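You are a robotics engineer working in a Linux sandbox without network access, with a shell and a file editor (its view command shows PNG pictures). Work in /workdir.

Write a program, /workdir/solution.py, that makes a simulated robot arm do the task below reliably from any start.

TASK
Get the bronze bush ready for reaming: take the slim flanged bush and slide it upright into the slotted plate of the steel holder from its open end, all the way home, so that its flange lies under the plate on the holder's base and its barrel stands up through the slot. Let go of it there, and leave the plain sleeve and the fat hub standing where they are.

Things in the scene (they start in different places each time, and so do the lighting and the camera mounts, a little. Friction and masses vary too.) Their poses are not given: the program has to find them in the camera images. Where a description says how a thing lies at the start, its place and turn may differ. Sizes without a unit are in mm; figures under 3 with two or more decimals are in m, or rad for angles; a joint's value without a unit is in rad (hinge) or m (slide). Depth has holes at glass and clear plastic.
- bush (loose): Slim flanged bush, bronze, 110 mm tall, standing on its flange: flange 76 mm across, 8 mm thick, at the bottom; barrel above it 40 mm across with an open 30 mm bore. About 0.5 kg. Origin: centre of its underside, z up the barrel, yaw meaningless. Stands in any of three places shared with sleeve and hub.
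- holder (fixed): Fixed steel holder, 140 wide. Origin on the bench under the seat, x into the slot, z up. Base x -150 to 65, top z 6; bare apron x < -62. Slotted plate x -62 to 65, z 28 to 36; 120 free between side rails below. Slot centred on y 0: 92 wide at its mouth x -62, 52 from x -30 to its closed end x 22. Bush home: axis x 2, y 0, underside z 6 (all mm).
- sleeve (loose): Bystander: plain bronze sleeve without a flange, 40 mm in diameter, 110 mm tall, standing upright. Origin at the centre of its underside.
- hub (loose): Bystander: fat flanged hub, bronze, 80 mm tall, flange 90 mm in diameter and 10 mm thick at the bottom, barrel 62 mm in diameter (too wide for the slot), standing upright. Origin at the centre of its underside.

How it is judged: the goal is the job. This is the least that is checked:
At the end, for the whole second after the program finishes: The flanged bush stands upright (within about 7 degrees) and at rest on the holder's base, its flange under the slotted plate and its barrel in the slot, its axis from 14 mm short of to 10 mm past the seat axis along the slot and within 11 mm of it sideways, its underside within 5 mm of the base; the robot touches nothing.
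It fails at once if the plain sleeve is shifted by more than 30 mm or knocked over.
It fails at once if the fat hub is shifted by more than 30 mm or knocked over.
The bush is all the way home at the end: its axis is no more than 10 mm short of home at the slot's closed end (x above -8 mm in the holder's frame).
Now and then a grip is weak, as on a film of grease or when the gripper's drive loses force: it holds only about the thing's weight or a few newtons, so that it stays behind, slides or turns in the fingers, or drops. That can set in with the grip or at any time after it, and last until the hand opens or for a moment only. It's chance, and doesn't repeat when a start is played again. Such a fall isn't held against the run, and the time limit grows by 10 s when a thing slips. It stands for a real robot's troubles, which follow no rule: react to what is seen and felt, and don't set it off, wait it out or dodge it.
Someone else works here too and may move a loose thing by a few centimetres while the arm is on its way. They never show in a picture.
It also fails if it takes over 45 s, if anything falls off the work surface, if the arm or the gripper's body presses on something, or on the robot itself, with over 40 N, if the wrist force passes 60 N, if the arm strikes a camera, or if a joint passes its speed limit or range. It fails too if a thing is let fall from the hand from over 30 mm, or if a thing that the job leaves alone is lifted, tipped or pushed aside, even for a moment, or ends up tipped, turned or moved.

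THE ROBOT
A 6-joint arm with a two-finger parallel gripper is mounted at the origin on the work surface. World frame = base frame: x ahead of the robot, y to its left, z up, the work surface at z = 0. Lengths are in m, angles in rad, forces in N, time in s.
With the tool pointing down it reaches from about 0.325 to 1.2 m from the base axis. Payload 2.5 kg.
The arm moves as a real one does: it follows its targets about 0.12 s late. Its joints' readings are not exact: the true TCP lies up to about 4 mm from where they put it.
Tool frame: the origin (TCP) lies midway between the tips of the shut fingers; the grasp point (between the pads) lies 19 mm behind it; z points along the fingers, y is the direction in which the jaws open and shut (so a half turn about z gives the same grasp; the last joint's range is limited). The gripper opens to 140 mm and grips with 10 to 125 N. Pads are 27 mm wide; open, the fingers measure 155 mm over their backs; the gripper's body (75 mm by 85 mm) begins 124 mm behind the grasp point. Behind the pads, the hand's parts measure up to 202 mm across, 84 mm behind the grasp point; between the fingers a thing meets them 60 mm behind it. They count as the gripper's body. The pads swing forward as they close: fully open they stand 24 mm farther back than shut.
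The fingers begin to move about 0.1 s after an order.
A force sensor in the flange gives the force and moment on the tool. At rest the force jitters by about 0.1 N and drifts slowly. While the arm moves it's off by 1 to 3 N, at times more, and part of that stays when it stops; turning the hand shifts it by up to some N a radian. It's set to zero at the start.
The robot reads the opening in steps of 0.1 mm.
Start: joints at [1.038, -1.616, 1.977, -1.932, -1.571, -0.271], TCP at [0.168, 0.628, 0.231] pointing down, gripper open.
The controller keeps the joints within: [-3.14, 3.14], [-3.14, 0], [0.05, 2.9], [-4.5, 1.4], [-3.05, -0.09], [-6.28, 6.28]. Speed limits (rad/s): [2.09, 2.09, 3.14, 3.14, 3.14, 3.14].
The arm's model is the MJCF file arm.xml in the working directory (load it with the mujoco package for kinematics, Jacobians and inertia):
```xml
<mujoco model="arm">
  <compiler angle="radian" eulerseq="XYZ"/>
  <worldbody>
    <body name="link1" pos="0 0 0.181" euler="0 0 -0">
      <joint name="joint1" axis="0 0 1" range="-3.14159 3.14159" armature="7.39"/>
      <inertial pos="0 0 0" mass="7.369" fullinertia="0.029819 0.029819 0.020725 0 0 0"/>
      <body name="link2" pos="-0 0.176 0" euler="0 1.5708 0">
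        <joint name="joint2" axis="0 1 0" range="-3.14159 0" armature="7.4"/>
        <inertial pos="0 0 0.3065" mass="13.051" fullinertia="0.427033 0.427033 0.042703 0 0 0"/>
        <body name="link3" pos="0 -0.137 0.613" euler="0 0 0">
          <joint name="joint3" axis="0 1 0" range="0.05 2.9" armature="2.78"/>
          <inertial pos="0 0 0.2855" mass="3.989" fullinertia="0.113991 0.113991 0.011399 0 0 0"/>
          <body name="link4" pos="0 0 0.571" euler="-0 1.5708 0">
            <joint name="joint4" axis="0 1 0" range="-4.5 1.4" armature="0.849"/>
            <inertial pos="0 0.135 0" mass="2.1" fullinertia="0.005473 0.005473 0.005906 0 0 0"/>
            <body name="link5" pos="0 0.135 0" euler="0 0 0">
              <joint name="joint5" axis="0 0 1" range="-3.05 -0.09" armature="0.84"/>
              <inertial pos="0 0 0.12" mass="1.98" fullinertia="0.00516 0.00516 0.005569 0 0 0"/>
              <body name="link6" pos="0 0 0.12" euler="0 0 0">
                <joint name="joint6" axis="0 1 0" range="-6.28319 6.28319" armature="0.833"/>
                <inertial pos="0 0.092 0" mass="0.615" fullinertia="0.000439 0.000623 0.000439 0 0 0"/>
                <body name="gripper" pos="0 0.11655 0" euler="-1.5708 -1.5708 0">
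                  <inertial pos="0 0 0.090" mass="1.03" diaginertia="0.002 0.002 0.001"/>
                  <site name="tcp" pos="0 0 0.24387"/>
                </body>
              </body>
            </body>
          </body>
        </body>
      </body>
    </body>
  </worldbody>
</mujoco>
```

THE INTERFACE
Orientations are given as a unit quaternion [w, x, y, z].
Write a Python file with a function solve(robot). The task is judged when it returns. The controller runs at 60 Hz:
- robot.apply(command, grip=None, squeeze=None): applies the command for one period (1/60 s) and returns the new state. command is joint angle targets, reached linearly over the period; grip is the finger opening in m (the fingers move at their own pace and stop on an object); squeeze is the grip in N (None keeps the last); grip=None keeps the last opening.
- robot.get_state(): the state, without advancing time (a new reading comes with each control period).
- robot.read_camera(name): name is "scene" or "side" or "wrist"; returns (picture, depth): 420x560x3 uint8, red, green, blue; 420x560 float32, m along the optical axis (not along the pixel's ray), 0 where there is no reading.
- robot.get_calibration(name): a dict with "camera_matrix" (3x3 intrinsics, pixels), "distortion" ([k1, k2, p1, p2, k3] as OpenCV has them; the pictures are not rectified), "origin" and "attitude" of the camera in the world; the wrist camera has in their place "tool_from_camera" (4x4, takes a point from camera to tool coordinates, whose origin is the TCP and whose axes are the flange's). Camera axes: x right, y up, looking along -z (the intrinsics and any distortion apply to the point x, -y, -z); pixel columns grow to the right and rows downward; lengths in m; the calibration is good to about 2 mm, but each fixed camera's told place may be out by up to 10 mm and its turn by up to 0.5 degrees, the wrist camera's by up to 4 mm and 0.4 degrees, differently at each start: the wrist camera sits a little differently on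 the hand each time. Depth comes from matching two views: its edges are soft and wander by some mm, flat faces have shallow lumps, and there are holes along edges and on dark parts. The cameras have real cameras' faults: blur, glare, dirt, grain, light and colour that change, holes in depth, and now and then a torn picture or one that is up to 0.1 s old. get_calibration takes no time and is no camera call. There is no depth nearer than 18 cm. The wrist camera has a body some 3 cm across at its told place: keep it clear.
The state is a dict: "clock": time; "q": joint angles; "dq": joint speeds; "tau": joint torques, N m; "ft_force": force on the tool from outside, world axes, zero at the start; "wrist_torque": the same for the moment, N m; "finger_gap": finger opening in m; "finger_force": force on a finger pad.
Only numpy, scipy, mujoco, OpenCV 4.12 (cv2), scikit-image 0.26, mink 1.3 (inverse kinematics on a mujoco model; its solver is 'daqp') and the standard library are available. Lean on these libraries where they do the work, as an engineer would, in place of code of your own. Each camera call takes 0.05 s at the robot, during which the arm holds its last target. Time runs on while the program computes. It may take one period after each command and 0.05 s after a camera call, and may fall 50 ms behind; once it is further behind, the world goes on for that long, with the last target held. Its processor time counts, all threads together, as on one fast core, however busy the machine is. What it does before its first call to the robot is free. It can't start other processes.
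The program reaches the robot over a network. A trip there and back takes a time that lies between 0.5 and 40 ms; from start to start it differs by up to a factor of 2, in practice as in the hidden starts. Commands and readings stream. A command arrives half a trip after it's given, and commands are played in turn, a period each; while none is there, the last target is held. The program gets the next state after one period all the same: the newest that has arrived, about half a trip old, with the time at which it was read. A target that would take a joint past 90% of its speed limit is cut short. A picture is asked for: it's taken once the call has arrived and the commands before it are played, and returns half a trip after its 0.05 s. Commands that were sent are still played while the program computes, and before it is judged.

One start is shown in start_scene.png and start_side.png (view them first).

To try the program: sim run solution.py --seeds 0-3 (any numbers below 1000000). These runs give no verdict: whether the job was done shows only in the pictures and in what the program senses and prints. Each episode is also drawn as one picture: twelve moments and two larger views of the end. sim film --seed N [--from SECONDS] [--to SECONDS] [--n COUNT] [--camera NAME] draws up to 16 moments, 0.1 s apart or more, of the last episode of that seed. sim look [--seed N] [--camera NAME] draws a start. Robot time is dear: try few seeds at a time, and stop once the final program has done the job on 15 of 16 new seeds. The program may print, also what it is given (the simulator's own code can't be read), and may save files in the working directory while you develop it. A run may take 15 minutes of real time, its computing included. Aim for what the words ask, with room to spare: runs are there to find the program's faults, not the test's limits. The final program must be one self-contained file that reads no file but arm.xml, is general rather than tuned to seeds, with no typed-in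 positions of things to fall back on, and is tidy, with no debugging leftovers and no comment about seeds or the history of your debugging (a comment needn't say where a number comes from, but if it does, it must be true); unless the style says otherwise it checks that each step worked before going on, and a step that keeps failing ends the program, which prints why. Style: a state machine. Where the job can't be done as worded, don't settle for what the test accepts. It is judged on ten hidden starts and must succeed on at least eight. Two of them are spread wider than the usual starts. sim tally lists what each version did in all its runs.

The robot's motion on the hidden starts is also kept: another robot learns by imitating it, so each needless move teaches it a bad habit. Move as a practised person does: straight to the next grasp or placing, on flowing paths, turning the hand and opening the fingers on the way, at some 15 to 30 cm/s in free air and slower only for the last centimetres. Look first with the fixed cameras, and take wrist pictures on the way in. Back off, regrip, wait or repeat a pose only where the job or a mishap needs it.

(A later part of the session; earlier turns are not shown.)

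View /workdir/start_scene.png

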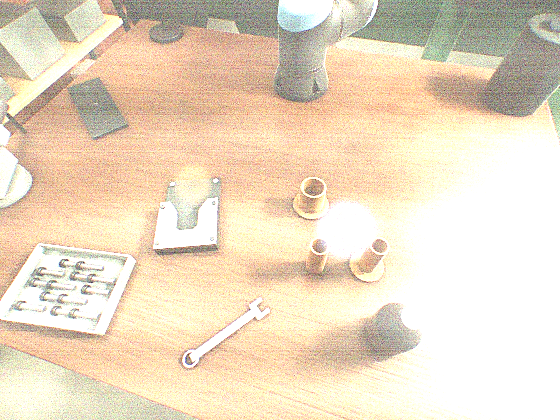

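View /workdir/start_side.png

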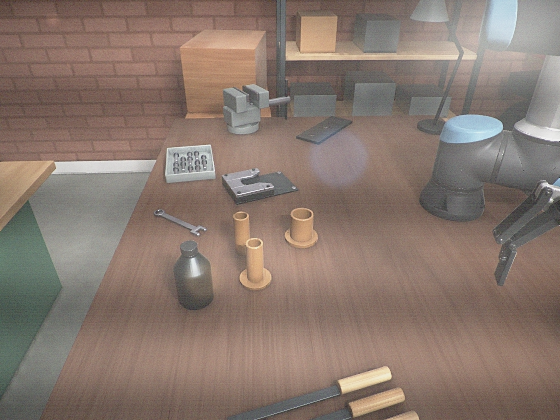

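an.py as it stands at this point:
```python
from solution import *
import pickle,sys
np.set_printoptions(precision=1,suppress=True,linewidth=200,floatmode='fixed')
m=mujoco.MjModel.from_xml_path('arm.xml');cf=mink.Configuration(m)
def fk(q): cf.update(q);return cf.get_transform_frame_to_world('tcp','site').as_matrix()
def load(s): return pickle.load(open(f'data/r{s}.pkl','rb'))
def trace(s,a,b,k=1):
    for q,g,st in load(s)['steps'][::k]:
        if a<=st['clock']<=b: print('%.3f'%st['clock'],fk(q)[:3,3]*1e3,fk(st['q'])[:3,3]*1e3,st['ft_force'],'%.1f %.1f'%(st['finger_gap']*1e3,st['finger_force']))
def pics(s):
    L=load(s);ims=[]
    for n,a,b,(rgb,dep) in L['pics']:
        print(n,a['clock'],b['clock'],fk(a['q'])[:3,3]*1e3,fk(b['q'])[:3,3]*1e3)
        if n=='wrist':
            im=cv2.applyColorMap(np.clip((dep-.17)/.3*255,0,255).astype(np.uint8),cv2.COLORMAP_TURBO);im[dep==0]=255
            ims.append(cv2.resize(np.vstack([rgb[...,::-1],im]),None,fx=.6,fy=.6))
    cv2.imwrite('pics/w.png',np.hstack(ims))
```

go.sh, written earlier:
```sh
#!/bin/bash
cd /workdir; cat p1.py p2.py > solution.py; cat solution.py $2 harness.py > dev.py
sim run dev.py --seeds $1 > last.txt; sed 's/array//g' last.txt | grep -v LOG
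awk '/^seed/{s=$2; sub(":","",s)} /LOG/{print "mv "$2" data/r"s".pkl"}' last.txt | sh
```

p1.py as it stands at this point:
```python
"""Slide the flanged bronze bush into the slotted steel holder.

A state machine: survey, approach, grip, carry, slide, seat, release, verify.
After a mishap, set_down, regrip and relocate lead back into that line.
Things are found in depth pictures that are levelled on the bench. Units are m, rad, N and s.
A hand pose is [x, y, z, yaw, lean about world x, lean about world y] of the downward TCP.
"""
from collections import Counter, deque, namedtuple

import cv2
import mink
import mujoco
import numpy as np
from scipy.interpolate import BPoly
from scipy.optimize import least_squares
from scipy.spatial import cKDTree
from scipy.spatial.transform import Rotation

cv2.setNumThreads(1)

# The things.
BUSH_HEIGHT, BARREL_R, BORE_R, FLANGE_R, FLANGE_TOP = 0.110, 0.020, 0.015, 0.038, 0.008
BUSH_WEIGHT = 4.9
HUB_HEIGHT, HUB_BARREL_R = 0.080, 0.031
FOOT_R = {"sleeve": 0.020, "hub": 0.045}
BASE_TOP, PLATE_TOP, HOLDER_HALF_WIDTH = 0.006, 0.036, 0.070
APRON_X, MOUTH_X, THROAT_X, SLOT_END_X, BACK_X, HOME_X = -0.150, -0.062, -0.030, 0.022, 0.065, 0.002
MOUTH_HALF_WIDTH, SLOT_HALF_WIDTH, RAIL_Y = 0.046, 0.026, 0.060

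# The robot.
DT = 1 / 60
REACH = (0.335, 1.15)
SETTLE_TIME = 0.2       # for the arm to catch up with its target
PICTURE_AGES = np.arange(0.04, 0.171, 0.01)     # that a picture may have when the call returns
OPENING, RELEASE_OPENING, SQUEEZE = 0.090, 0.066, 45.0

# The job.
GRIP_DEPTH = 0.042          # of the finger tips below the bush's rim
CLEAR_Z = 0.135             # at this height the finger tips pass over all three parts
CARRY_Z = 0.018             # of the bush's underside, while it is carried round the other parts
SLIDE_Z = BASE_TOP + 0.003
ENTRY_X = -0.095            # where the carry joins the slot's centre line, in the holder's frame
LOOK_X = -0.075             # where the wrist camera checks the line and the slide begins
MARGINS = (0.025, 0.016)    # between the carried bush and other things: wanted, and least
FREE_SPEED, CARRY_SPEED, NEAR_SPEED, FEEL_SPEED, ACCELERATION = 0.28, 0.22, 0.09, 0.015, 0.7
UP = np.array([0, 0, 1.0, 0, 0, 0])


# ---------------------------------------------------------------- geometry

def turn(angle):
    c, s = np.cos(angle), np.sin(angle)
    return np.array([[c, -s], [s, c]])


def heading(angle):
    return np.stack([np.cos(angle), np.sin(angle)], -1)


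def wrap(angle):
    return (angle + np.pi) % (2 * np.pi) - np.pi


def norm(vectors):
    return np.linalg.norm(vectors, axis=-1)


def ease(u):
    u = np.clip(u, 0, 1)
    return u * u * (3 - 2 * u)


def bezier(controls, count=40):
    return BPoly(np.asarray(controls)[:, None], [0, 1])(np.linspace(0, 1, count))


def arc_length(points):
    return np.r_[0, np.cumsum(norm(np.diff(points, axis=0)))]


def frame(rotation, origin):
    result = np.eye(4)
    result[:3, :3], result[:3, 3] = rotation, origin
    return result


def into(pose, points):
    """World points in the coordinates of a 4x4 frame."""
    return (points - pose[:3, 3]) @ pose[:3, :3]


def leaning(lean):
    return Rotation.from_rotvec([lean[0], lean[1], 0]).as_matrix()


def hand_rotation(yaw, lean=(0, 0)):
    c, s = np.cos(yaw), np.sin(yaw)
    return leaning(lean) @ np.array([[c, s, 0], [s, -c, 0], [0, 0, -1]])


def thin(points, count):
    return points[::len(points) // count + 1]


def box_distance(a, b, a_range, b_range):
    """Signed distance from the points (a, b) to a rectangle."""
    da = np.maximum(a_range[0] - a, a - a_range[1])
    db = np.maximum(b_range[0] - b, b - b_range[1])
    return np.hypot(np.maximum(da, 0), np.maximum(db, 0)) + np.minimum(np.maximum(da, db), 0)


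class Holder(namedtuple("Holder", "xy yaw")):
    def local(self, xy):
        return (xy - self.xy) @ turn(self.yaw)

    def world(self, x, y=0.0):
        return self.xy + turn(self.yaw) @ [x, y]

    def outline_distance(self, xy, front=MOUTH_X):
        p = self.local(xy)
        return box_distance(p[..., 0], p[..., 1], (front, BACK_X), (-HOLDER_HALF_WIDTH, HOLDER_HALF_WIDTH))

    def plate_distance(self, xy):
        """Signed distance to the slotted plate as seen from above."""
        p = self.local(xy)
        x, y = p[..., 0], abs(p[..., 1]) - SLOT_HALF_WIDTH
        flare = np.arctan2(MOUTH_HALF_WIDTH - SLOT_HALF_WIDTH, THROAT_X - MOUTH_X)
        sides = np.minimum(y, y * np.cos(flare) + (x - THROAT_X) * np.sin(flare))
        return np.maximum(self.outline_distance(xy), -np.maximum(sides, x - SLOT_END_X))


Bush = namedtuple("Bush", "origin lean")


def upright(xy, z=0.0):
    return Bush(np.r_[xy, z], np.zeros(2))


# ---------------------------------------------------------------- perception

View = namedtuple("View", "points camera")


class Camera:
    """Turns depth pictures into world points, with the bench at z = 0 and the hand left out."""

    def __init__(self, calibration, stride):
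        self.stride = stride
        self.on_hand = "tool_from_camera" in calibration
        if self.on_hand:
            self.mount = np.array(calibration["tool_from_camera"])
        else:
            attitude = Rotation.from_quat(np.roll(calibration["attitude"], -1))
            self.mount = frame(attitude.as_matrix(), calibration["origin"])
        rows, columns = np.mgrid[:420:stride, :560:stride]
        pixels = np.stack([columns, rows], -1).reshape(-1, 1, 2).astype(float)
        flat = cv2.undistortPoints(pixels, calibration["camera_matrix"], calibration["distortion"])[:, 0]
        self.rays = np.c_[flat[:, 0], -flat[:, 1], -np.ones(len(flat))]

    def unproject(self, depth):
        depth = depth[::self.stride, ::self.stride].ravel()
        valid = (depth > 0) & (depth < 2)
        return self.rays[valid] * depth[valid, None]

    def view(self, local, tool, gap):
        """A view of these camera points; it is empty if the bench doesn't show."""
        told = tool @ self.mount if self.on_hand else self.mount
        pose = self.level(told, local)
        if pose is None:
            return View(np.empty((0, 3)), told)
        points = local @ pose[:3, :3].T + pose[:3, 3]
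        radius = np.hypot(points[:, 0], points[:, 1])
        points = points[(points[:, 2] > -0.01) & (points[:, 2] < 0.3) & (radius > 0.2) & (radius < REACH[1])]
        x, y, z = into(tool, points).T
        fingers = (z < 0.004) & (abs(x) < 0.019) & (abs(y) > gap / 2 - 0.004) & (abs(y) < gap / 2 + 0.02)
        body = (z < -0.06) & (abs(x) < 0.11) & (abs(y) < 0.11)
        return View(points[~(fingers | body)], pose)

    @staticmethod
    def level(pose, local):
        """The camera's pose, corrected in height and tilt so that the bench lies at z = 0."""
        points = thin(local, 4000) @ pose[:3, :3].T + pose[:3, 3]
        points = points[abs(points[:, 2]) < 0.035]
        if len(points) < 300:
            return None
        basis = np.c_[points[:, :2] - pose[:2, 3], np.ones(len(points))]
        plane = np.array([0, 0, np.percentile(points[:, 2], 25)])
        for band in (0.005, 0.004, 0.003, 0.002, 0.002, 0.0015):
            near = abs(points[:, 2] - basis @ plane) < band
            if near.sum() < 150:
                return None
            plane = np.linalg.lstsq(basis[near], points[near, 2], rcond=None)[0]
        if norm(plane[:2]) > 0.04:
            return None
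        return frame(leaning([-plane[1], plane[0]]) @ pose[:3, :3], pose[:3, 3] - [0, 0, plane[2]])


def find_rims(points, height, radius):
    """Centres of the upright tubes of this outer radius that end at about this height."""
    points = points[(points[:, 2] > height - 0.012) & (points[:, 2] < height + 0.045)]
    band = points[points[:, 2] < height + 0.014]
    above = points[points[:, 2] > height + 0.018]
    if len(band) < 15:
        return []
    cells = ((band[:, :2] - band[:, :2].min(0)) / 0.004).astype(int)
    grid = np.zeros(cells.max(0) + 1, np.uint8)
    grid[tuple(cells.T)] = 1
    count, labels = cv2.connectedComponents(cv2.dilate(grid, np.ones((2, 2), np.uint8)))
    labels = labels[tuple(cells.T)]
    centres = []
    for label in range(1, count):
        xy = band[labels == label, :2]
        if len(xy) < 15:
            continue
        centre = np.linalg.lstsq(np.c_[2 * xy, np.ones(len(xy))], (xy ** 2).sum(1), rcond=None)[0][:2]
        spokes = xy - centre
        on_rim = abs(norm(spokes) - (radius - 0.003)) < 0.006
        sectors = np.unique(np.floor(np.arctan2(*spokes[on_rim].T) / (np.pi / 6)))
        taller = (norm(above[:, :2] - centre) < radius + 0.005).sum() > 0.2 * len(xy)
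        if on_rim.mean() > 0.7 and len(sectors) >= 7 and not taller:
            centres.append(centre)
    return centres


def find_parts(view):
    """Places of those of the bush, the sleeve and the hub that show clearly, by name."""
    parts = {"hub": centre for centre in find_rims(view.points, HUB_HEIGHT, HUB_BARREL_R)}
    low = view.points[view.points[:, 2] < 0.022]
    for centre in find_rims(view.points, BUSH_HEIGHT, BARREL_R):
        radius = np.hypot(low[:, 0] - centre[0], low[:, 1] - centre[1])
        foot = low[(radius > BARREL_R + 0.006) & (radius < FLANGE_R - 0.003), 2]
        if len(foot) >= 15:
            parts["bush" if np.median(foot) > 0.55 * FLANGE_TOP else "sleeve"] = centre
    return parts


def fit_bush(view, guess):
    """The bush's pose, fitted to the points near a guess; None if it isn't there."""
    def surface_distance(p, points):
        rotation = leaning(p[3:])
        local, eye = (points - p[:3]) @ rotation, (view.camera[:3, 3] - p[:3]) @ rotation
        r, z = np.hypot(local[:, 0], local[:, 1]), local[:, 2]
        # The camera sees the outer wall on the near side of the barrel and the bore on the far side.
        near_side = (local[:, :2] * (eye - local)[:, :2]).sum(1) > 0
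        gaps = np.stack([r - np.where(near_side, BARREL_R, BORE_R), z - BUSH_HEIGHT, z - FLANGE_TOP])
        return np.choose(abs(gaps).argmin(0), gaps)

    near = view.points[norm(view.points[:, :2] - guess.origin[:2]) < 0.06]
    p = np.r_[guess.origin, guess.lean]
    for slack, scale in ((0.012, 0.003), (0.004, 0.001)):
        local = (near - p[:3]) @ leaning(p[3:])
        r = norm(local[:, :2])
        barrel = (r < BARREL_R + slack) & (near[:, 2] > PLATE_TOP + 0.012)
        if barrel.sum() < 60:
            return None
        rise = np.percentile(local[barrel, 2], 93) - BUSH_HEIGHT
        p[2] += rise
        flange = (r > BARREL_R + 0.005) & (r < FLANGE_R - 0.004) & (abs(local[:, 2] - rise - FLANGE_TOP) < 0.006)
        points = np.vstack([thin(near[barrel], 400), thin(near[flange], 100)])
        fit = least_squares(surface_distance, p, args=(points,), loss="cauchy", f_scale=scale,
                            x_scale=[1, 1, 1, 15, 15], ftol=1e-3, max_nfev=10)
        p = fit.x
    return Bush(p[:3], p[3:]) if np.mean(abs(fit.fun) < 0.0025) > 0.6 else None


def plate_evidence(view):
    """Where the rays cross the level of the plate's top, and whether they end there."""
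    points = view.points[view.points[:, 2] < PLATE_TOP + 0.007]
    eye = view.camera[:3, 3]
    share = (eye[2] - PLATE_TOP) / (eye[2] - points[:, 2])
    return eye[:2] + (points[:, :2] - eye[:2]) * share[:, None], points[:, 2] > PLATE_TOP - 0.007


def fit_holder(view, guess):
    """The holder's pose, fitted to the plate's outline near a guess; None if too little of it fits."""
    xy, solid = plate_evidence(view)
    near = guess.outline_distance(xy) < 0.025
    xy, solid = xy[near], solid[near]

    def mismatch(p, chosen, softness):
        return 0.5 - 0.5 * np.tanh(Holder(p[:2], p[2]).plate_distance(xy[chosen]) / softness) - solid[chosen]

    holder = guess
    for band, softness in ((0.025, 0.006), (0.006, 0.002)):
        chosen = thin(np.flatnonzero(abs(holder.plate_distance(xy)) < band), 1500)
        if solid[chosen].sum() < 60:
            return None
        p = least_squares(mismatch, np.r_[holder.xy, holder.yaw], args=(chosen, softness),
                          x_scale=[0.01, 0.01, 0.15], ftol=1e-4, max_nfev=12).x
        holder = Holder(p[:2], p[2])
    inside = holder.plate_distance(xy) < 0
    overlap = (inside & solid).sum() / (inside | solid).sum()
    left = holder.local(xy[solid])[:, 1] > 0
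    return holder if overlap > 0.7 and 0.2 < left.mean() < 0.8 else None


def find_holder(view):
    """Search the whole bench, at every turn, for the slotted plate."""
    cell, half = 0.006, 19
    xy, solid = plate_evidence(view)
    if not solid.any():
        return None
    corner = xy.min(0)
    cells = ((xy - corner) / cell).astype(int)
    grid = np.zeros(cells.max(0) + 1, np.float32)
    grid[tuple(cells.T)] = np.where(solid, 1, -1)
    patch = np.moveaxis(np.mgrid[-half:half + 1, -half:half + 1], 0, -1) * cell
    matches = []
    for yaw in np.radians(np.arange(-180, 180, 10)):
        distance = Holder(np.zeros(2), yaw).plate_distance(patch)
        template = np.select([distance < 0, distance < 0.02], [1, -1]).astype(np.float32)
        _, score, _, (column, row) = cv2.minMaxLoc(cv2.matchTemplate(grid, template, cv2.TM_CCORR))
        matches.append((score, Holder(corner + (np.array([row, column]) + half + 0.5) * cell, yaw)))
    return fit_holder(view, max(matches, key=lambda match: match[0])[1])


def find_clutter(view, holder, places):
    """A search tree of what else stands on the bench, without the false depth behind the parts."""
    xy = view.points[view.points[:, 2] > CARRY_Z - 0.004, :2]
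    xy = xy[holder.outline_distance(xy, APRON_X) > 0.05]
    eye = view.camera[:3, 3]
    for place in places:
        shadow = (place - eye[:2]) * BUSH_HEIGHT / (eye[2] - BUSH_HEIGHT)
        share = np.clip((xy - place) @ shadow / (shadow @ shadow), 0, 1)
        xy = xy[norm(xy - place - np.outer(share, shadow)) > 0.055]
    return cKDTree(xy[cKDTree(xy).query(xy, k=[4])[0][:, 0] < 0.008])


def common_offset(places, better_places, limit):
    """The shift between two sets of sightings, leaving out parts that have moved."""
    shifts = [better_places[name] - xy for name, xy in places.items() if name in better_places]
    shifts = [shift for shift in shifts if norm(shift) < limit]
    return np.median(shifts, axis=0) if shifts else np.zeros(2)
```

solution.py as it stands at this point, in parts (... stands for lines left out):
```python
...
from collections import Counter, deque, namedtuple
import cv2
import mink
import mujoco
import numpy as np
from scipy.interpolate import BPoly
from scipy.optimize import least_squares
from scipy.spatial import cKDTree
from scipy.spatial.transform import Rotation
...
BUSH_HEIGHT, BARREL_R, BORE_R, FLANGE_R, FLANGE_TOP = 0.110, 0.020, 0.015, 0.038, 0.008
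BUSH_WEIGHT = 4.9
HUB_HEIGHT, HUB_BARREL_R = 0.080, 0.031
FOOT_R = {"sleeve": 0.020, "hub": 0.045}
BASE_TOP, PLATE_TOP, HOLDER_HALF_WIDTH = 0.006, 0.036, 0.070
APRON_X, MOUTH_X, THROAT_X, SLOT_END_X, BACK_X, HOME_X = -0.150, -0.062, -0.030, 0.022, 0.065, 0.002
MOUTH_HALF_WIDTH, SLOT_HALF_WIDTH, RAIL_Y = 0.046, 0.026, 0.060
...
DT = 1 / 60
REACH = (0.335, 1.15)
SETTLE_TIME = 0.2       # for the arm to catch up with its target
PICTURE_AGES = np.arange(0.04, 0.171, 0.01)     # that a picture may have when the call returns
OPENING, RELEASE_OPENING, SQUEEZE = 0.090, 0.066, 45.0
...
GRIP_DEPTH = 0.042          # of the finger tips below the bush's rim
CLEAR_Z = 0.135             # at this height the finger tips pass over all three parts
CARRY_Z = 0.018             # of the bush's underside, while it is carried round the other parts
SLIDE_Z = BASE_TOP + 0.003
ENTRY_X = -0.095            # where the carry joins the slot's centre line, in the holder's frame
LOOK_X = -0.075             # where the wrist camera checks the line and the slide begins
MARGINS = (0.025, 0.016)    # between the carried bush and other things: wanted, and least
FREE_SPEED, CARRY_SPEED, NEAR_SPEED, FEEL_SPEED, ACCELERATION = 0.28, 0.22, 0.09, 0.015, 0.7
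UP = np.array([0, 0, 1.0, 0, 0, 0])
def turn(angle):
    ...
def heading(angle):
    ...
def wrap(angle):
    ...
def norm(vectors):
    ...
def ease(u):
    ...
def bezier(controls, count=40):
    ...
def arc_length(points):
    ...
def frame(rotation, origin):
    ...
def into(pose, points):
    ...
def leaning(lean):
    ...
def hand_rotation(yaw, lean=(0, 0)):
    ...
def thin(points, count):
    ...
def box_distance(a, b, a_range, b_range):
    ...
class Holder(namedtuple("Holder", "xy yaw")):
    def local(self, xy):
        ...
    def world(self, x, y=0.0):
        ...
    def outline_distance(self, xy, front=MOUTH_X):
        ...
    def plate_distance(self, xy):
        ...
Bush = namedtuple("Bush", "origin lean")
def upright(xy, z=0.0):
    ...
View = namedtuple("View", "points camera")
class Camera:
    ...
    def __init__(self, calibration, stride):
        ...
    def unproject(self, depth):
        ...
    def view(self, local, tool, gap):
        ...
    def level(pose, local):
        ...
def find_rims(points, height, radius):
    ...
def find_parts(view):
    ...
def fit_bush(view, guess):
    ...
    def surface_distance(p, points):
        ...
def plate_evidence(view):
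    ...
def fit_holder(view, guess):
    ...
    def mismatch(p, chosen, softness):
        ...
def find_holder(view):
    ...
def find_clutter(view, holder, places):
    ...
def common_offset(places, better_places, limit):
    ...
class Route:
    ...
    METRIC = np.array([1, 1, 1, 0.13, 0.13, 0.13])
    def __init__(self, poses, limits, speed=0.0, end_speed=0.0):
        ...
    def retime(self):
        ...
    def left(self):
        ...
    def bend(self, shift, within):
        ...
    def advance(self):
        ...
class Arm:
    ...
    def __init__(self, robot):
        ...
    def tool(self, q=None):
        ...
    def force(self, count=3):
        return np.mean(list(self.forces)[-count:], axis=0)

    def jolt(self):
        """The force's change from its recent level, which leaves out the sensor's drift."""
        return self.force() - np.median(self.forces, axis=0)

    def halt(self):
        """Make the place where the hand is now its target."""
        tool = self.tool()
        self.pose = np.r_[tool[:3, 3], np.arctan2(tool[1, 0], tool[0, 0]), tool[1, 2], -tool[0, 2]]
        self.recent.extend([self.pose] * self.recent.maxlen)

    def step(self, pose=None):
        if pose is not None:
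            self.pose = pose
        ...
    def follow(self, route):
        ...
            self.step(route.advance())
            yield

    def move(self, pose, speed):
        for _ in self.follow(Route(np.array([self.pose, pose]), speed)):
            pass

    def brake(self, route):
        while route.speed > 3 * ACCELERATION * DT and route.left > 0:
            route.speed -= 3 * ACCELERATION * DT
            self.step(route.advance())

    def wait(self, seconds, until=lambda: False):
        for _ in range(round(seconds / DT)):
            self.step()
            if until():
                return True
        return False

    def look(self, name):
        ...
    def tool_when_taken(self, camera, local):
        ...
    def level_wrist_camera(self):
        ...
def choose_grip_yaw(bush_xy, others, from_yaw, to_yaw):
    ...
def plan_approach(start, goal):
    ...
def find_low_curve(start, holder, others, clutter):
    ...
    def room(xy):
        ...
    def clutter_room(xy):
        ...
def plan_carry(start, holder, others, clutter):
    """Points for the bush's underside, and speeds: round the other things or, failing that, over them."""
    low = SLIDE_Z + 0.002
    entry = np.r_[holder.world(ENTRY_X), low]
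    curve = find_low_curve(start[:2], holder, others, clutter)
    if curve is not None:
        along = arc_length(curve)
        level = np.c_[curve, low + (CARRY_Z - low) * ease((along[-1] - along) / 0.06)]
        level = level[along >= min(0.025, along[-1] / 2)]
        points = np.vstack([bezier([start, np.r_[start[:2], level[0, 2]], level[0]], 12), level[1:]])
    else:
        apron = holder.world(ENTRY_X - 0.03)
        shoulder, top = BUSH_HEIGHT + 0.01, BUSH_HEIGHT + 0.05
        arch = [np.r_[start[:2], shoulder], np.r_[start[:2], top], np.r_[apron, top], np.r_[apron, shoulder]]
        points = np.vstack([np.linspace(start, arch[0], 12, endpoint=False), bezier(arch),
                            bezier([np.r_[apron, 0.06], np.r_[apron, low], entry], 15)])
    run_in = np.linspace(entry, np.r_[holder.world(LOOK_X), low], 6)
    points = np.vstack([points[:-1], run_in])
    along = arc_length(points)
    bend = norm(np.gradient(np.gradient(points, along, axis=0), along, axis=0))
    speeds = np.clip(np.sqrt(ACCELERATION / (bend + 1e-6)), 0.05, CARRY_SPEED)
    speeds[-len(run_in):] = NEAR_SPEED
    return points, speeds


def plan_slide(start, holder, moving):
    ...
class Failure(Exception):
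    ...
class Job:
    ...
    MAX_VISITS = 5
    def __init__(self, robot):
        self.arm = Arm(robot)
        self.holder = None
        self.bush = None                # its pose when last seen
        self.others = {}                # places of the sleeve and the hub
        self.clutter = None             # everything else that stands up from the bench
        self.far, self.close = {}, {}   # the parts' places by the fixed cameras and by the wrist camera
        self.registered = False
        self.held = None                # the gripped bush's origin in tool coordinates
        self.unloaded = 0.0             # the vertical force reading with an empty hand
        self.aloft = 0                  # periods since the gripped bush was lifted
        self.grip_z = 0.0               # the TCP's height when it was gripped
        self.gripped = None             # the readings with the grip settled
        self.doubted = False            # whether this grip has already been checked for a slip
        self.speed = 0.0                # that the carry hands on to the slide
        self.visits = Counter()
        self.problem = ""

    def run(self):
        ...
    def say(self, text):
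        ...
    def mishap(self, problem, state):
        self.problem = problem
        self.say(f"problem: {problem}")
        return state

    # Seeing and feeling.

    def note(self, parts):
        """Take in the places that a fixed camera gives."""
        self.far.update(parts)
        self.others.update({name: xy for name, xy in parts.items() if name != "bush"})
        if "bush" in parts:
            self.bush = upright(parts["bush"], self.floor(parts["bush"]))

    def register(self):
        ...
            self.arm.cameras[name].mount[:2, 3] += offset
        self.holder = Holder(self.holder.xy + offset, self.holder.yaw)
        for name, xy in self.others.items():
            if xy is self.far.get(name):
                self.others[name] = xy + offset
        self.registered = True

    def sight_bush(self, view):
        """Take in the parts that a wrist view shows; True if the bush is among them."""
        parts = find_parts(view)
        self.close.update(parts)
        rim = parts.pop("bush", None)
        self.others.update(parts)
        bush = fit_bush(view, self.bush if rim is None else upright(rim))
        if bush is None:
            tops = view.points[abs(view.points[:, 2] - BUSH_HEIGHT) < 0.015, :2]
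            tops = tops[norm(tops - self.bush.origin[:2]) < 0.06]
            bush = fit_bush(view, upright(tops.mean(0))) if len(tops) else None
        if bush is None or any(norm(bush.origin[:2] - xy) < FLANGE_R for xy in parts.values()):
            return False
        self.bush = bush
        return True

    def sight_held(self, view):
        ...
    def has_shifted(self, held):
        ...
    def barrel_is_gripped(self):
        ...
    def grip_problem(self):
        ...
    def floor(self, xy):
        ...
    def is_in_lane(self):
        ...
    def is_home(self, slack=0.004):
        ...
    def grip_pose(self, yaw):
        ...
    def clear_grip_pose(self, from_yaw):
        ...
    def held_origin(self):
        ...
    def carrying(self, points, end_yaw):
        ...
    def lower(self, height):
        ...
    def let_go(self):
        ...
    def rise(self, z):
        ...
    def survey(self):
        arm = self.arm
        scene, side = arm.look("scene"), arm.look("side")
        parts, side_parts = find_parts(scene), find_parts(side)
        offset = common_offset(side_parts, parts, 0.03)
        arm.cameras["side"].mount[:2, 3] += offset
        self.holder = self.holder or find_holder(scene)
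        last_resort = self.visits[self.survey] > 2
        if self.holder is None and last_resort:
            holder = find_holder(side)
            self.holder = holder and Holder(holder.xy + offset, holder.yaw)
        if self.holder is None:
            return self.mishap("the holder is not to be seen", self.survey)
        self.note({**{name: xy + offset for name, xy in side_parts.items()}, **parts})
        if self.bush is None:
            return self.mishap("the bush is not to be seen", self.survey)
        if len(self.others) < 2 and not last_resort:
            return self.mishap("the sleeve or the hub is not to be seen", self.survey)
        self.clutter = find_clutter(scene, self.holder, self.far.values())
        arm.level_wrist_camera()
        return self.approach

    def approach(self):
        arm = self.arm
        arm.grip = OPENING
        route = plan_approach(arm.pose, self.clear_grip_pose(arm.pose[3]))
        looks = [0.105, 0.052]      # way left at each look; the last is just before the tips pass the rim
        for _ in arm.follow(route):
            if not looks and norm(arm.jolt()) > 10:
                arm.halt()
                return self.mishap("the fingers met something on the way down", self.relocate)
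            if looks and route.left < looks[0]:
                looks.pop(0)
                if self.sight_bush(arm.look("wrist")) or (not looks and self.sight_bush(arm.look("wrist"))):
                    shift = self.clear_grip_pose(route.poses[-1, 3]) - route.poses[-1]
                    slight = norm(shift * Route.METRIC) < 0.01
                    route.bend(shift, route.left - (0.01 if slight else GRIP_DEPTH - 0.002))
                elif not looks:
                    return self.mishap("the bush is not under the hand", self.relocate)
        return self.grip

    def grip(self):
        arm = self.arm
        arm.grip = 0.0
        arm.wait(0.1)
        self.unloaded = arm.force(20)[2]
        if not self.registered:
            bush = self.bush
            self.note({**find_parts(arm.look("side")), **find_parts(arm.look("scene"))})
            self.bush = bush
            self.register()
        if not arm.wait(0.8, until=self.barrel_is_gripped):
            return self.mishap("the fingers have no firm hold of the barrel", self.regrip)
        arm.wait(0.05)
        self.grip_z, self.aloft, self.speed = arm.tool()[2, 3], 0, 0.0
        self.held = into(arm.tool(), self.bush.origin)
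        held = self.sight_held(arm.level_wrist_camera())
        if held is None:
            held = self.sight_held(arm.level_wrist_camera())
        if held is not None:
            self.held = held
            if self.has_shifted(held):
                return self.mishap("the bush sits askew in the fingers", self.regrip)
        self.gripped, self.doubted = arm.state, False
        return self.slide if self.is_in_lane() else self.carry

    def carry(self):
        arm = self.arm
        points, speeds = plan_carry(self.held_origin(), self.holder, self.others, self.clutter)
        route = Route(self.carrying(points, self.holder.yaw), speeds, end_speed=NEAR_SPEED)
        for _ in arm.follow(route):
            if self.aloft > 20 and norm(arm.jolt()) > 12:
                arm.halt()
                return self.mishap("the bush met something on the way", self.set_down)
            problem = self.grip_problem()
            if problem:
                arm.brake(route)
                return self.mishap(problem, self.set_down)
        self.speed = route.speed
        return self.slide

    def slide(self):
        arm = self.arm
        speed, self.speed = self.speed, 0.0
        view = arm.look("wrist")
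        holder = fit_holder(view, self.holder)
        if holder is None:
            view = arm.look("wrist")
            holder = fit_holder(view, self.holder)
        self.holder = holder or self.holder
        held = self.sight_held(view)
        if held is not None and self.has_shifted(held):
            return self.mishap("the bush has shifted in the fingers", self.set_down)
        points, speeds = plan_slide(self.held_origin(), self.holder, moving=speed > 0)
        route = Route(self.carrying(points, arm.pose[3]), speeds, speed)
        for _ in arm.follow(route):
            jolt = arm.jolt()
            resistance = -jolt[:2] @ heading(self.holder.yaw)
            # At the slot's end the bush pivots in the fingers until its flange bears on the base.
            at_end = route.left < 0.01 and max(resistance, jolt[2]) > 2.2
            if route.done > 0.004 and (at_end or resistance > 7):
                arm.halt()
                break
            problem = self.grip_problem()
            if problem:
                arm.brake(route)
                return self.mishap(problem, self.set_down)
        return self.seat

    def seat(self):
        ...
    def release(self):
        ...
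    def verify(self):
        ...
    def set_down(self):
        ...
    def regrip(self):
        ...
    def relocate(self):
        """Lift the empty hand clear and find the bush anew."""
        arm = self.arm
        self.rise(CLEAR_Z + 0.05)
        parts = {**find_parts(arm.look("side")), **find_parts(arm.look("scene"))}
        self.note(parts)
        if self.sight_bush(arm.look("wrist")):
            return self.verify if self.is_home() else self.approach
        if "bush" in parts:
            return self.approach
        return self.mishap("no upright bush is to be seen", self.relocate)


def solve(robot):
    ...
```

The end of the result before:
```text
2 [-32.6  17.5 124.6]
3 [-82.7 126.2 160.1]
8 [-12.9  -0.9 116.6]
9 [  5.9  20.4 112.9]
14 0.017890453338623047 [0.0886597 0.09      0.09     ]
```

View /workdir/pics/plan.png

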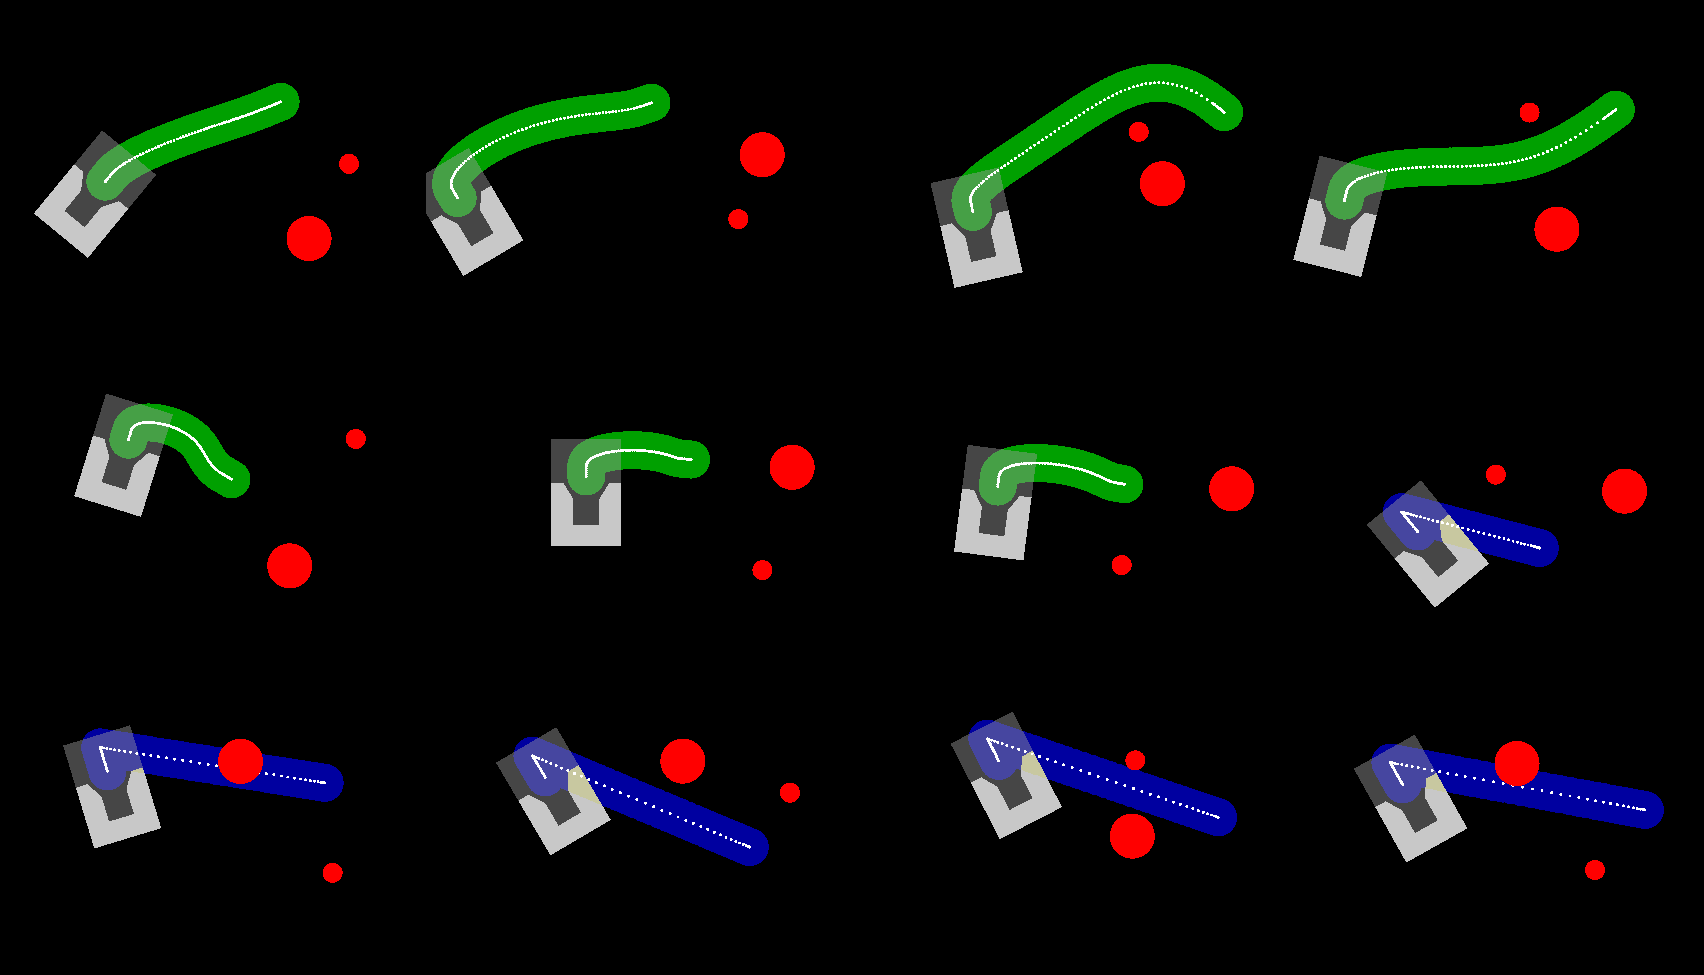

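```bash
cd /workdir; cat > ed.py <<'E'
class F:
    def __init__(s,n): s.n=n; s.s=open(n).read()
    def rep(s,a,b):
        assert s.s.count(a)==1,a
        s.s=s.s.replace(a,b)
    def between(s,a,b,new):
        i=s.s.index(a);j=s.s.index(b,i);s.s=s.s[:i]+new+s.s[j:]
    def save(s): open(s.n,'w').write(s.s)
E
python - <<'E'
from ed import F
f=F('p2.py')
f.rep("looks = [0.105, 0.052] ","looks = [0.082, 0.050] ")
f.between("    def note(self","    def sight_bush",'''    def sight_from_afar(self):
        """The parts that the fixed cameras show; the scene camera has the better depth."""
        return {**find_parts(self.arm.look("side")), **find_parts(self.arm.look("scene"))}

    def note_others(self, parts):
        """Take in bystanders that are new or have been moved."""
        for name, xy in parts.items():
            if name != "bush" and (name not in self.others or norm(xy - self.others[name]) > 0.008):
                self.others[name] = xy

    def register(self):
        """Shift the fixed cameras, and what they saw, to agree with the wrist camera."""
        parts = self.sight_from_afar()
        offset = common_offset(parts, self.close, 0.02)
        for name in ("scene", "side"):
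            self.arm.cameras[name].mount[:2, 3] += offset
        self.holder = Holder(self.holder.xy + offset, self.holder.yaw)
        self.others = {name: self.close.get(name, xy + offset) for name, xy in self.others.items()}
        self.note_others({name: xy + offset for name, xy in parts.items()})
        self.registered = True

''')
f.rep("        self.far, self.close = {}, {}   # the parts' places by the fixed cameras and by the wrist camera\n","        self.close = {}                 # the parts' places by the wrist camera\n")
f.rep('''        self.note({**{name: xy + offset for name, xy in side_parts.items()}, **parts})
        if self.bush is None:
''','''        parts = {**{name: xy + offset for name, xy in side_parts.items()}, **parts}
        self.note_others(parts)
        if "bush" not in parts:
''')
f.rep('''        self.clutter = find_clutter(scene, self.holder, self.far.values())
''','''        self.bush = upright(parts["bush"])
        self.clutter = find_clutter(scene, self.holder, [parts["bush"], *self.others.values()])
''')
f.rep('''            bush = self.bush
            self.note({**find_parts(arm.look("side")), **find_parts(arm.look("scene"))})
            self.bush = bush
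''','')
f.rep('''        parts = {**find_parts(arm.look("side")), **find_parts(arm.look("scene"))}
        self.note(parts)
''','''        parts = self.sight_from_afar()
        self.note_others(parts)
        if "bush" in parts:
            self.bush = upright(parts["bush"], self.floor(parts["bush"]))
''')
f.save()
E
./go.sh 8-15 verbose.py | grep -v -e find_parts -e fit_ -e drawn -e printed -e common_ | awk '/^ +[0-9.]+ s  [a-z_]+$/{printf "%s %s, ",$1,$3;next}{print}'; grep -c None last.txt
```

```text
seed 8: ran (12.11 s, 0.17 s of it while the program computed)
  peaks (forces smoothed over 0.04 s; joint_speed as a share of its limit): {'wrist_N': 17.13, 'joint_speed': 0.33}; upsets: ['bush was moved 16 mm at 3.0 s']
0.04 survey, 0.39 approach, 4.04 grip, 4.51 carry, 7.26 slide, 9.07 seat, 9.66 release, 10.72 verify,     10.80 s  done: the bush stands at x 0.9 mm, y -0.8 mm in the holder
seed 9: ran (11.43 s, 0.17 s of it while the program computed)
  peaks (forces smoothed over 0.04 s; joint_speed as a share of its limit): {'wrist_N': 16.24, 'joint_speed': 0.28}; upsets: ['bush was moved 22 mm at 2.8 s']
0.03 survey, 0.39 approach, 3.78 grip, 4.28 carry, 6.49 slide, 8.32 seat, 8.96 release, 10.04 verify,     10.12 s  done: the bush stands at x 0.5 mm, y 0.8 mm in the holder
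seed 10: ran (11.97 s, 0.17 s of it while the program computed)
  peaks (forces smoothed over 0.04 s; joint_speed as a share of its limit): {'wrist_N': 13.88, 'joint_speed': 0.24}
0.03 survey, 0.39 approach, 4.09 grip, 4.57 carry, 7.07 slide, 8.85 seat, 9.49 release, 10.57 verify,     10.66 s  done: the bush stands at x 1.2 mm, y -0.4 mm in the holder
seed 11: ran (11.92 s, 0.16 s of it while the program computed)
  peaks (forces smoothed over 0.04 s; joint_speed as a share of its limit): {'wrist_N': 15.11, 'joint_speed': 0.29}
0.05 survey, 0.39 approach, 3.83 grip, 4.31 carry, 6.99 slide, 8.82 seat, 9.44 release, 10.53 verify,     10.61 s  done: the bush stands at x 1.7 mm, y 0.6 mm in the holder
seed 12: ran (10.81 s, 0.12 s of it while the program computed)
  peaks (forces smoothed over 0.04 s; joint_speed as a share of its limit): {'wrist_N': 12.89, 'joint_speed': 0.29}
0.00 survey, 0.37 approach, 3.92 grip, 4.42 carry, 6.33 slide, 8.17 seat, 8.32 release, 9.39 verify,      9.49 s  done: the bush stands at x 2.2 mm, y 0.8 mm in the holder
seed 13: ran (11.85 s, 0.11 s of it while the program computed)
  peaks (forces smoothed over 0.04 s; joint_speed as a share of its limit): {'wrist_N': 13.38, 'joint_speed': 0.25}; upsets: ['bush was moved 32 mm at 2.2 s']
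0.00 survey, 0.35 approach, 3.88 grip, 4.38 carry, 6.74 slide, 8.62 seat, 9.37 release, 10.45 verify,     10.53 s  done: the bush stands at x 1.7 mm, y -0.7 mm in the holder
seed 14: ran (13.29 s, 0.17 s of it while the program computed)
  peaks (forces smoothed over 0.04 s; joint_speed as a share of its limit): {'wrist_N': 9.32, 'joint_speed': 0.24}
0.05 survey, 0.38 approach, 3.53 grip, 4.01 carry, 8.32 slide, 10.10 seat, 10.84 release, 11.91 verify,     11.98 s  done: the bush stands at x 2.8 mm, y -0.2 mm in the holder
seed 15: ran (11.72 s, 0.22 s of it while the program computed)
  peaks (forces smoothed over 0.04 s; joint_speed as a share of its limit): {'wrist_N': 11.89, 'joint_speed': 0.24}
0.05 survey, 0.39 approach, 3.88 grip, 4.37 carry, 7.08 slide, 8.62 seat, 9.21 release, 10.29 verify,     10.37 s  done: the bush stands at x 0.3 mm, y -1.4 mm in the holder
8 run
0
```

```bash
cd /workdir; awk '/^seed 14:/,/seat/' last.txt; python -c "
from an import *
trace(14,4,8.4,24)"; ls -t pics | grep _14 | head -1
cat > inject.py <<'E'

_PLAN = [('carry', 3, 999, .044), ('carry', 70, 999, .042), ('edge', 0, 999, .042), ('slide', 20, 999, .042), ('slide', 15, 25, .046), ('edge', 0, 14, .042)]
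_say, _step = Job.say, Arm.step
_I = dict(state='', n=0, on=None, job=None, fired=False)
def _say2(self, t):
    _I.update(state=t, n=0, job=self); _say(self, t)
def _step2(self, pose=None):
    st, n, dur, gap = _PLAN[CASE]; _I['n'] += 1; j = _I['job']
    hit = (_I['state'] == st and _I['n'] == n) or (st == 'edge' and _I['state'] == 'carry' and j.holder.outline_distance(self.pose[:2], APRON_X) < 0.035)
    if hit and not _I['fired']: _I.update(on=dur, fired=True); print('INJECT', _PLAN[CASE], self.state['clock'])
    g = self.grip
    if _I['on'] and g == 0: _I['on'] -= 1; self.grip = gap
    else: _I['on'] = None
    _step(self, pose); self.grip = g
Job.say, Arm.step = _say2, _step2
E
cat > short.sh <<'E'
grep -v -e find_parts -e 'fit_.*\[' -e drawn -e printed -e common_ | sed 's/peaks (.*limit)://' | awk '/^ +[0-9.]+ s  [a-z_]+$/{printf "%s %s, ",$1,$3;next}{print}'
E
for c in 0 1 2 3 4 5; do (cat verbose.py; echo "CASE=$c"; cat inject.py) > inj.py; ./go.sh $((20+c)) inj.py | bash short.sh; cp last.txt inj$c.txt; done
```

```text
seed 14: ran (13.29 s, 0.17 s of it while the program computed)
  peaks (forces smoothed over 0.04 s; joint_speed as a share of its limit): {'wrist_N': 9.32, 'joint_speed': 0.24}
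  printed:
     0.05 s  survey
                find_parts {'hub': [497.4, 181.1], 'sleeve': [443.5, 283.9], 'bush': [535.3, 319.8]}
                find_parts {'hub': [507.3, 178.7], 'sleeve': [452.3, 281.1], 'bush': [544.8, 316.8]}
                common_offset [-9.5, 2.8]
                fit_holder [552.6, -293.5, 433.8]
     0.38 s  approach
                find_parts {'bush': [537.9, 320.4]}
                fit_bush [537.4, 319.2, -0.6, -5.3, -7.5]
                find_parts {'bush': [538.1, 319.9]}
                fit_bush [537.5, 319.1, -0.4, -3.9, -8.9]
     3.53 s  grip
                find_parts {'sleeve': [443.4, 283.7], 'bush': [531.9, 322.7]}
                find_parts {'hub': [498.6, 180.8], 'sleeve': [441.3, 282.7], 'bush': [535.1, 319.7]}
                common_offset [3.0, 0.3]
                fit_bush [538.6, 317.5, -0.5, -1.4, -6.3]
     4.01 s  carry
     8.32 s  slide
                fit_holder [548.7, -299.5, 445.0]
                fit_bush [472.4, -332.3, 10.6, -10.6, -1.7]
    10.10 s  seat
4.375 [553.6 306.5  85.8] [541.2 315.6  78.7] [-1.7  3.1 -5.8] 38.8 44.5
4.775 [614.6 245.9  86.4] [595.3 268.0  86.1] [-1.2  2.0 -3.4] 38.8 44.5
5.175 [650.3 166.5  86.4] [642.4 194.6  86.1] [ 0.2  1.0 -4.4] 38.8 44.5
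5.575 [639.5  80.3  86.4] [647.3 108.2  86.1] [ 2.7  1.1 -5.2] 38.8 44.5
5.975 [596.3   4.0  86.4] [612.3  28.1  86.1] [-0.8  0.8 -4.8] 38.8 44.5
6.375 [540.5 -64.0  86.4] [559.3 -42.0  86.2] [-0.6  0.9 -5.3] 38.8 44.5
6.775 [ 481.3 -129.1   86.4] [ 500.7 -107.5   86.2] [-0.1  1.0 -5.3] 38.8 44.5
7.175 [ 425.7 -197.2   86.4] [ 443.1 -173.9   86.2] [ 1.0  0.0 -4.5] 38.8 44.5
7.575 [ 393.9 -277.5   86.4] [ 399.0 -249.0   86.1] [-1.0  2.1 -4.9] 38.8 44.5
7.975 [ 443.7 -332.5   82.1] [ 419.1 -321.0   85.5] [-0.7  1.2 -4.5] 38.8 44.5
film_32_14.png
seed 20: ran (14.0 s, 0.23 s of it while the program computed)
   {'wrist_N': 16.76, 'joint_speed': 0.28}; upsets: ['bush was moved 26 mm at 2.3 s']
0.05 survey, 0.41 approach, 4.13 grip, 4.62 carry,     INJECT ('carry', 3, 999, 0.044) 4.65
     4.85 s  problem: the fingers have lost their hold
4.85 set_down, 5.13 regrip, 5.88 grip, 6.28 carry, 9.04 slide, 10.88 seat, 11.46 release, 12.54 verify,     12.62 s  done: the bush stands at x 1.2 mm, y -1.4 mm in the holder
1 run
seed 21: ran (14.41 s, 0.23 s of it while the program computed)
   {'wrist_N': 18.15, 'joint_speed': 0.26}
0.05 survey, 0.42 approach, 3.83 grip, 4.33 carry,     INJECT ('carry', 70, 999, 0.042) 5.475
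     5.76 s  problem: the fingers have lost their hold
5.76 set_down, 6.04 regrip, 6.83 grip, 7.22 carry, 9.46 slide, 11.32 seat, 11.88 release, 12.96 verify,     13.04 s  done: the bush stands at x 1.6 mm, y -0.1 mm in the holder
1 run
seed 22: ran (14.38 s, 0.22 s of it while the program computed)
   {'wrist_N': 12.84, 'joint_speed': 0.26}
0.03 survey, 0.41 approach, 4.16 grip, 4.67 carry,     INJECT ('edge', 0, 999, 0.042) 6.9583
     7.24 s  problem: the bush is felt to slip
7.24 set_down, 7.53 regrip, 8.28 grip, 8.69 carry, 9.54 slide, 11.25 seat, 11.82 release, 12.91 verify,     13.01 s  done: the bush stands at x 1.7 mm, y 1.0 mm in the holder
1 run
seed 23: ran (14.14 s, 0.25 s of it while the program computed)
   {'wrist_N': 14.66, 'joint_speed': 0.29}; upsets: ['bush was moved 27 mm at 1.9 s']
0.04 survey, 0.39 approach, 3.67 grip, 4.14 carry, 7.53 slide,     INJECT ('slide', 20, 999, 0.042) 7.9167
     8.10 s  problem: the bush is felt to slip
8.10 set_down, 8.38 regrip, 9.12 grip, 9.49 slide, 11.00 seat, 11.62 release, 12.69 verify,     12.77 s  done: the bush stands at x 1.3 mm, y 0.4 mm in the holder
1 run
seed 24: ran (13.4 s, 0.2 s of it while the program computed)
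   {'wrist_N': 14.83, 'joint_speed': 0.27}; upsets: ['bush was moved 35 mm at 2.6 s']
0.03 survey, 0.40 approach, 4.28 grip, 4.78 carry, 6.62 slide,     INJECT ('slide', 15, 25, 0.046) 6.95
     7.15 s  problem: the bush is felt to slip
7.15 set_down, 7.44 regrip, 8.23 grip, 8.64 slide, 10.20 seat, 10.84 release, 11.94 verify,     12.03 s  done: the bush stands at x 1.9 mm, y 0.3 mm in the holder
1 run
seed 25: stopped at 7.82 s: the force at the wrist passed 60 N (7.82 s, 0.12 s of it while the program computed)
   {'wrist_N': 66.15, 'joint_speed': 0.26}
0.00 survey, 0.34 approach, 4.03 grip, 4.51 carry,     INJECT ('edge', 0, 14, 0.042) 7.5083
     7.78 s  problem: the bush is felt to slip
7.78 set_down, 1 run
```

```bash
cd /workdir; ls data | grep -e r25 -e run_; python -c "
from an import *
trace(22,6.9,7.6,2)
try: trace(25,7.5,7.9,1)
except Exception as e: print(e)"; sim film --seed 25 --from 7.3 --to 7.82 --n 6 --camera wrist
```

```text
6.908 [ 362.5 -218.7   86.1] [ 377.3 -189.2   85.7] [-0.5  1.9 -6.6] 38.8 44.6
6.942 [ 359.6 -225.4   86.1] [ 373.8 -195.6   85.7] [ 0.9  2.3 -4.9] 38.8 44.6
6.975 [ 356.8 -232.2   86.1] [ 370.5 -202.1   85.6] [ 0.8  2.4 -6.3] 38.8 44.6
7.008 [ 354.2 -239.0   86.1] [ 367.2 -208.6   85.6] [ 0.6  1.7 -5.6] 38.8 44.6
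7.042 [ 351.9 -246.0   86.1] [ 364.1 -215.2   85.6] [-0.3  2.1 -6.2] 38.8 44.6
7.075 [ 349.8 -253.0   86.1] [ 361.2 -221.9   85.6] [-1.4  1.8 -6.6] 38.8 44.6
7.108 [ 348.0 -260.1   86.1] [ 358.4 -228.7   85.6] [-0.9  2.4 -3.0] 39.7 22.3
7.142 [ 346.6 -267.0   86.1] [ 355.8 -235.6   85.7] [-0.9  1.3  1.8] 41.7 0.0
7.175 [ 345.7 -273.3   86.1] [ 353.5 -242.6   85.9] [-13.6  45.8   7.4] 42.0 15.3
7.208 [ 345.1 -278.2   86.1] [ 351.4 -249.5   85.9] [-1.0  4.2 -1.9] 42.0 0.3
7.242 [ 344.9 -281.7   86.1] [ 349.6 -256.5   85.9] [-0.0  2.3  0.3] 42.0 1.2
7.275 [ 344.8 -283.5   86.1] [ 348.1 -263.2   86.1] [0.6 2.0 1.4] 42.0 0.7
7.308 [ 344.8 -284.3   86.1] [ 347.0 -269.2   86.2] [-1.1  1.7  0.5] 42.0 0.1
7.342 [ 344.8 -284.3   86.1] [ 346.2 -274.2   86.2] [-0.3  1.0  1.7] 42.0 0.6
7.375 [ 344.8 -284.3   86.1] [ 345.7 -277.9   86.2] [-0.7  1.4  0.1] 42.0 0.0
7.408 [ 344.8 -284.3   86.1] [ 345.3 -280.6   86.2] [-0.2  1.2 -0.5] 42.0 0.0
7.442 [ 344.8 -284.3   86.1] [ 345.1 -282.3   86.2] [-1.2  1.2 -0.8] 42.0 0.0
7.567 [ 344.8 -284.3   86.1] [ 344.8 -284.1   86.1] [-1.3  3.6  1.0] 42.0 0.8
7.600 [ 344.8 -284.3   86.1] [ 344.8 -284.2   86.1] [-1.2  3.4  1.7] 42.0 0.7
[Errno 2] No such file or directory: 'data/r25.pkl'
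picture: /workdir/pics/part_1_25.png
```

```bash
cd /workdir; python - <<'E'
from ed import F
f=F('p2.py')
f.between("    def brake(self","    def wait(self","")
f.rep('''    def halt(self):
        """Make the place where the hand is now its target."""
        tool = self.tool()
''','''    def halt(self, coast=0.0):
        """Make the hand's target the place where it is, or where it will be in `coast` seconds."""
        tool = self.tool(self.state["q"] + coast * self.state["dq"])
''')
f.s=f.s.replace("arm.brake(route)","arm.halt(COAST_TIME)")
f.rep('''    speeds[-len(run_in):] = NEAR_SPEED
''','''    to_holder = np.maximum(holder.outline_distance(points[:, :2], APRON_X) - FLANGE_R, points[:, 2] - CARRY_Z)
    speeds = np.minimum(speeds, np.interp(to_holder, [0.015, 0.05], [0.11, CARRY_SPEED]))
    speeds[-len(run_in):] = NEAR_SPEED
''')
f.save()
f=F('p1.py')
f.rep("PICTURE_AGES =","COAST_TIME = 0.06       # for which the arm runs on after a halt\nPICTURE_AGES =")
f.save()
f=F('inject.py')
f.rep("('edge', 0, 14, .042)]","('edge', 0, 14, .042), ('edge', 1, 10, .042), ('carry', 60, 12, .042), ('carry', 60, 30, .09)]")
f.rep("< 0.035)","< 0.035 + 0.025 * n)")
f.save()
E
for cs in 5:25 6:25 7:26 8:27; do c=${cs%:*}; (cat verbose.py; echo "CASE=$c"; cat inject.py) > inj.py; ./go.sh ${cs#*:} inj.py | bash short.sh; cp last.txt inj$c.txt; done
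```

```text
seed 25: ran (15.84 s, 0.24 s of it while the program computed)
   {'wrist_N': 13.75, 'joint_speed': 0.27}
0.04 survey, 0.39 approach, 4.08 grip, 4.56 carry,     INJECT ('edge', 0, 14, 0.042) 7.725
     7.86 s  problem: the bush is felt to slip
7.86 set_down, 8.14 regrip, 8.93 grip, 9.30 carry, 10.77 slide, 12.66 seat, 13.31 release, 14.38 verify,     14.46 s  done: the bush stands at x 1.4 mm, y 0.9 mm in the holder
1 run
seed 25: ran (15.92 s, 0.23 s of it while the program computed)
   {'wrist_N': 13.56, 'joint_speed': 0.27}
0.04 survey, 0.40 approach, 4.08 grip, 4.57 carry,     INJECT ('edge', 1, 10, 0.042) 7.5167
     7.65 s  problem: the bush is felt to slip
7.65 set_down, 7.93 regrip, 8.73 grip, 9.11 carry, 10.86 slide, 12.75 seat, 13.42 release, 14.48 verify,     14.57 s  done: the bush stands at x 1.9 mm, y 0.5 mm in the holder
1 run
seed 26: ran (14.82 s, 0.15 s of it while the program computed)
   {'wrist_N': 17.27, 'joint_speed': 0.27}
0.00 survey, 0.35 approach, 3.67 grip, 4.17 carry,     INJECT ('carry', 60, 12, 0.042) 5.15
     5.30 s  problem: the bush is felt to slip
5.30 set_down, 5.59 regrip, 6.40 grip, 6.82 carry, 9.82 slide, 11.62 seat, 12.28 release, 13.36 verify,     13.45 s  done: the bush stands at x 1.9 mm, y -0.4 mm in the holder
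1 run
seed 27: ran (15.77 s, 0.23 s of it while the program computed)
   {'wrist_N': 16.34, 'joint_speed': 0.26}; upsets: ['bush was moved 32 mm at 1.9 s']
0.00 survey, 0.40 approach, 3.64 grip, 4.13 carry,      4.25 s  problem: the bush is felt to slip
4.25 set_down, 4.54 regrip, 5.12 grip, 5.53 carry,     INJECT ('carry', 60, 30, 0.09) 6.5083
     6.66 s  problem: the fingers have lost their hold
6.66 set_down, 6.95 regrip, 7.57 grip, 7.97 carry, 10.86 slide, 12.71 seat, 13.21 release, 14.29 verify,     14.38 s  done: the bush stands at x 0.7 mm, y 0.8 mm in the holder
1 run
```

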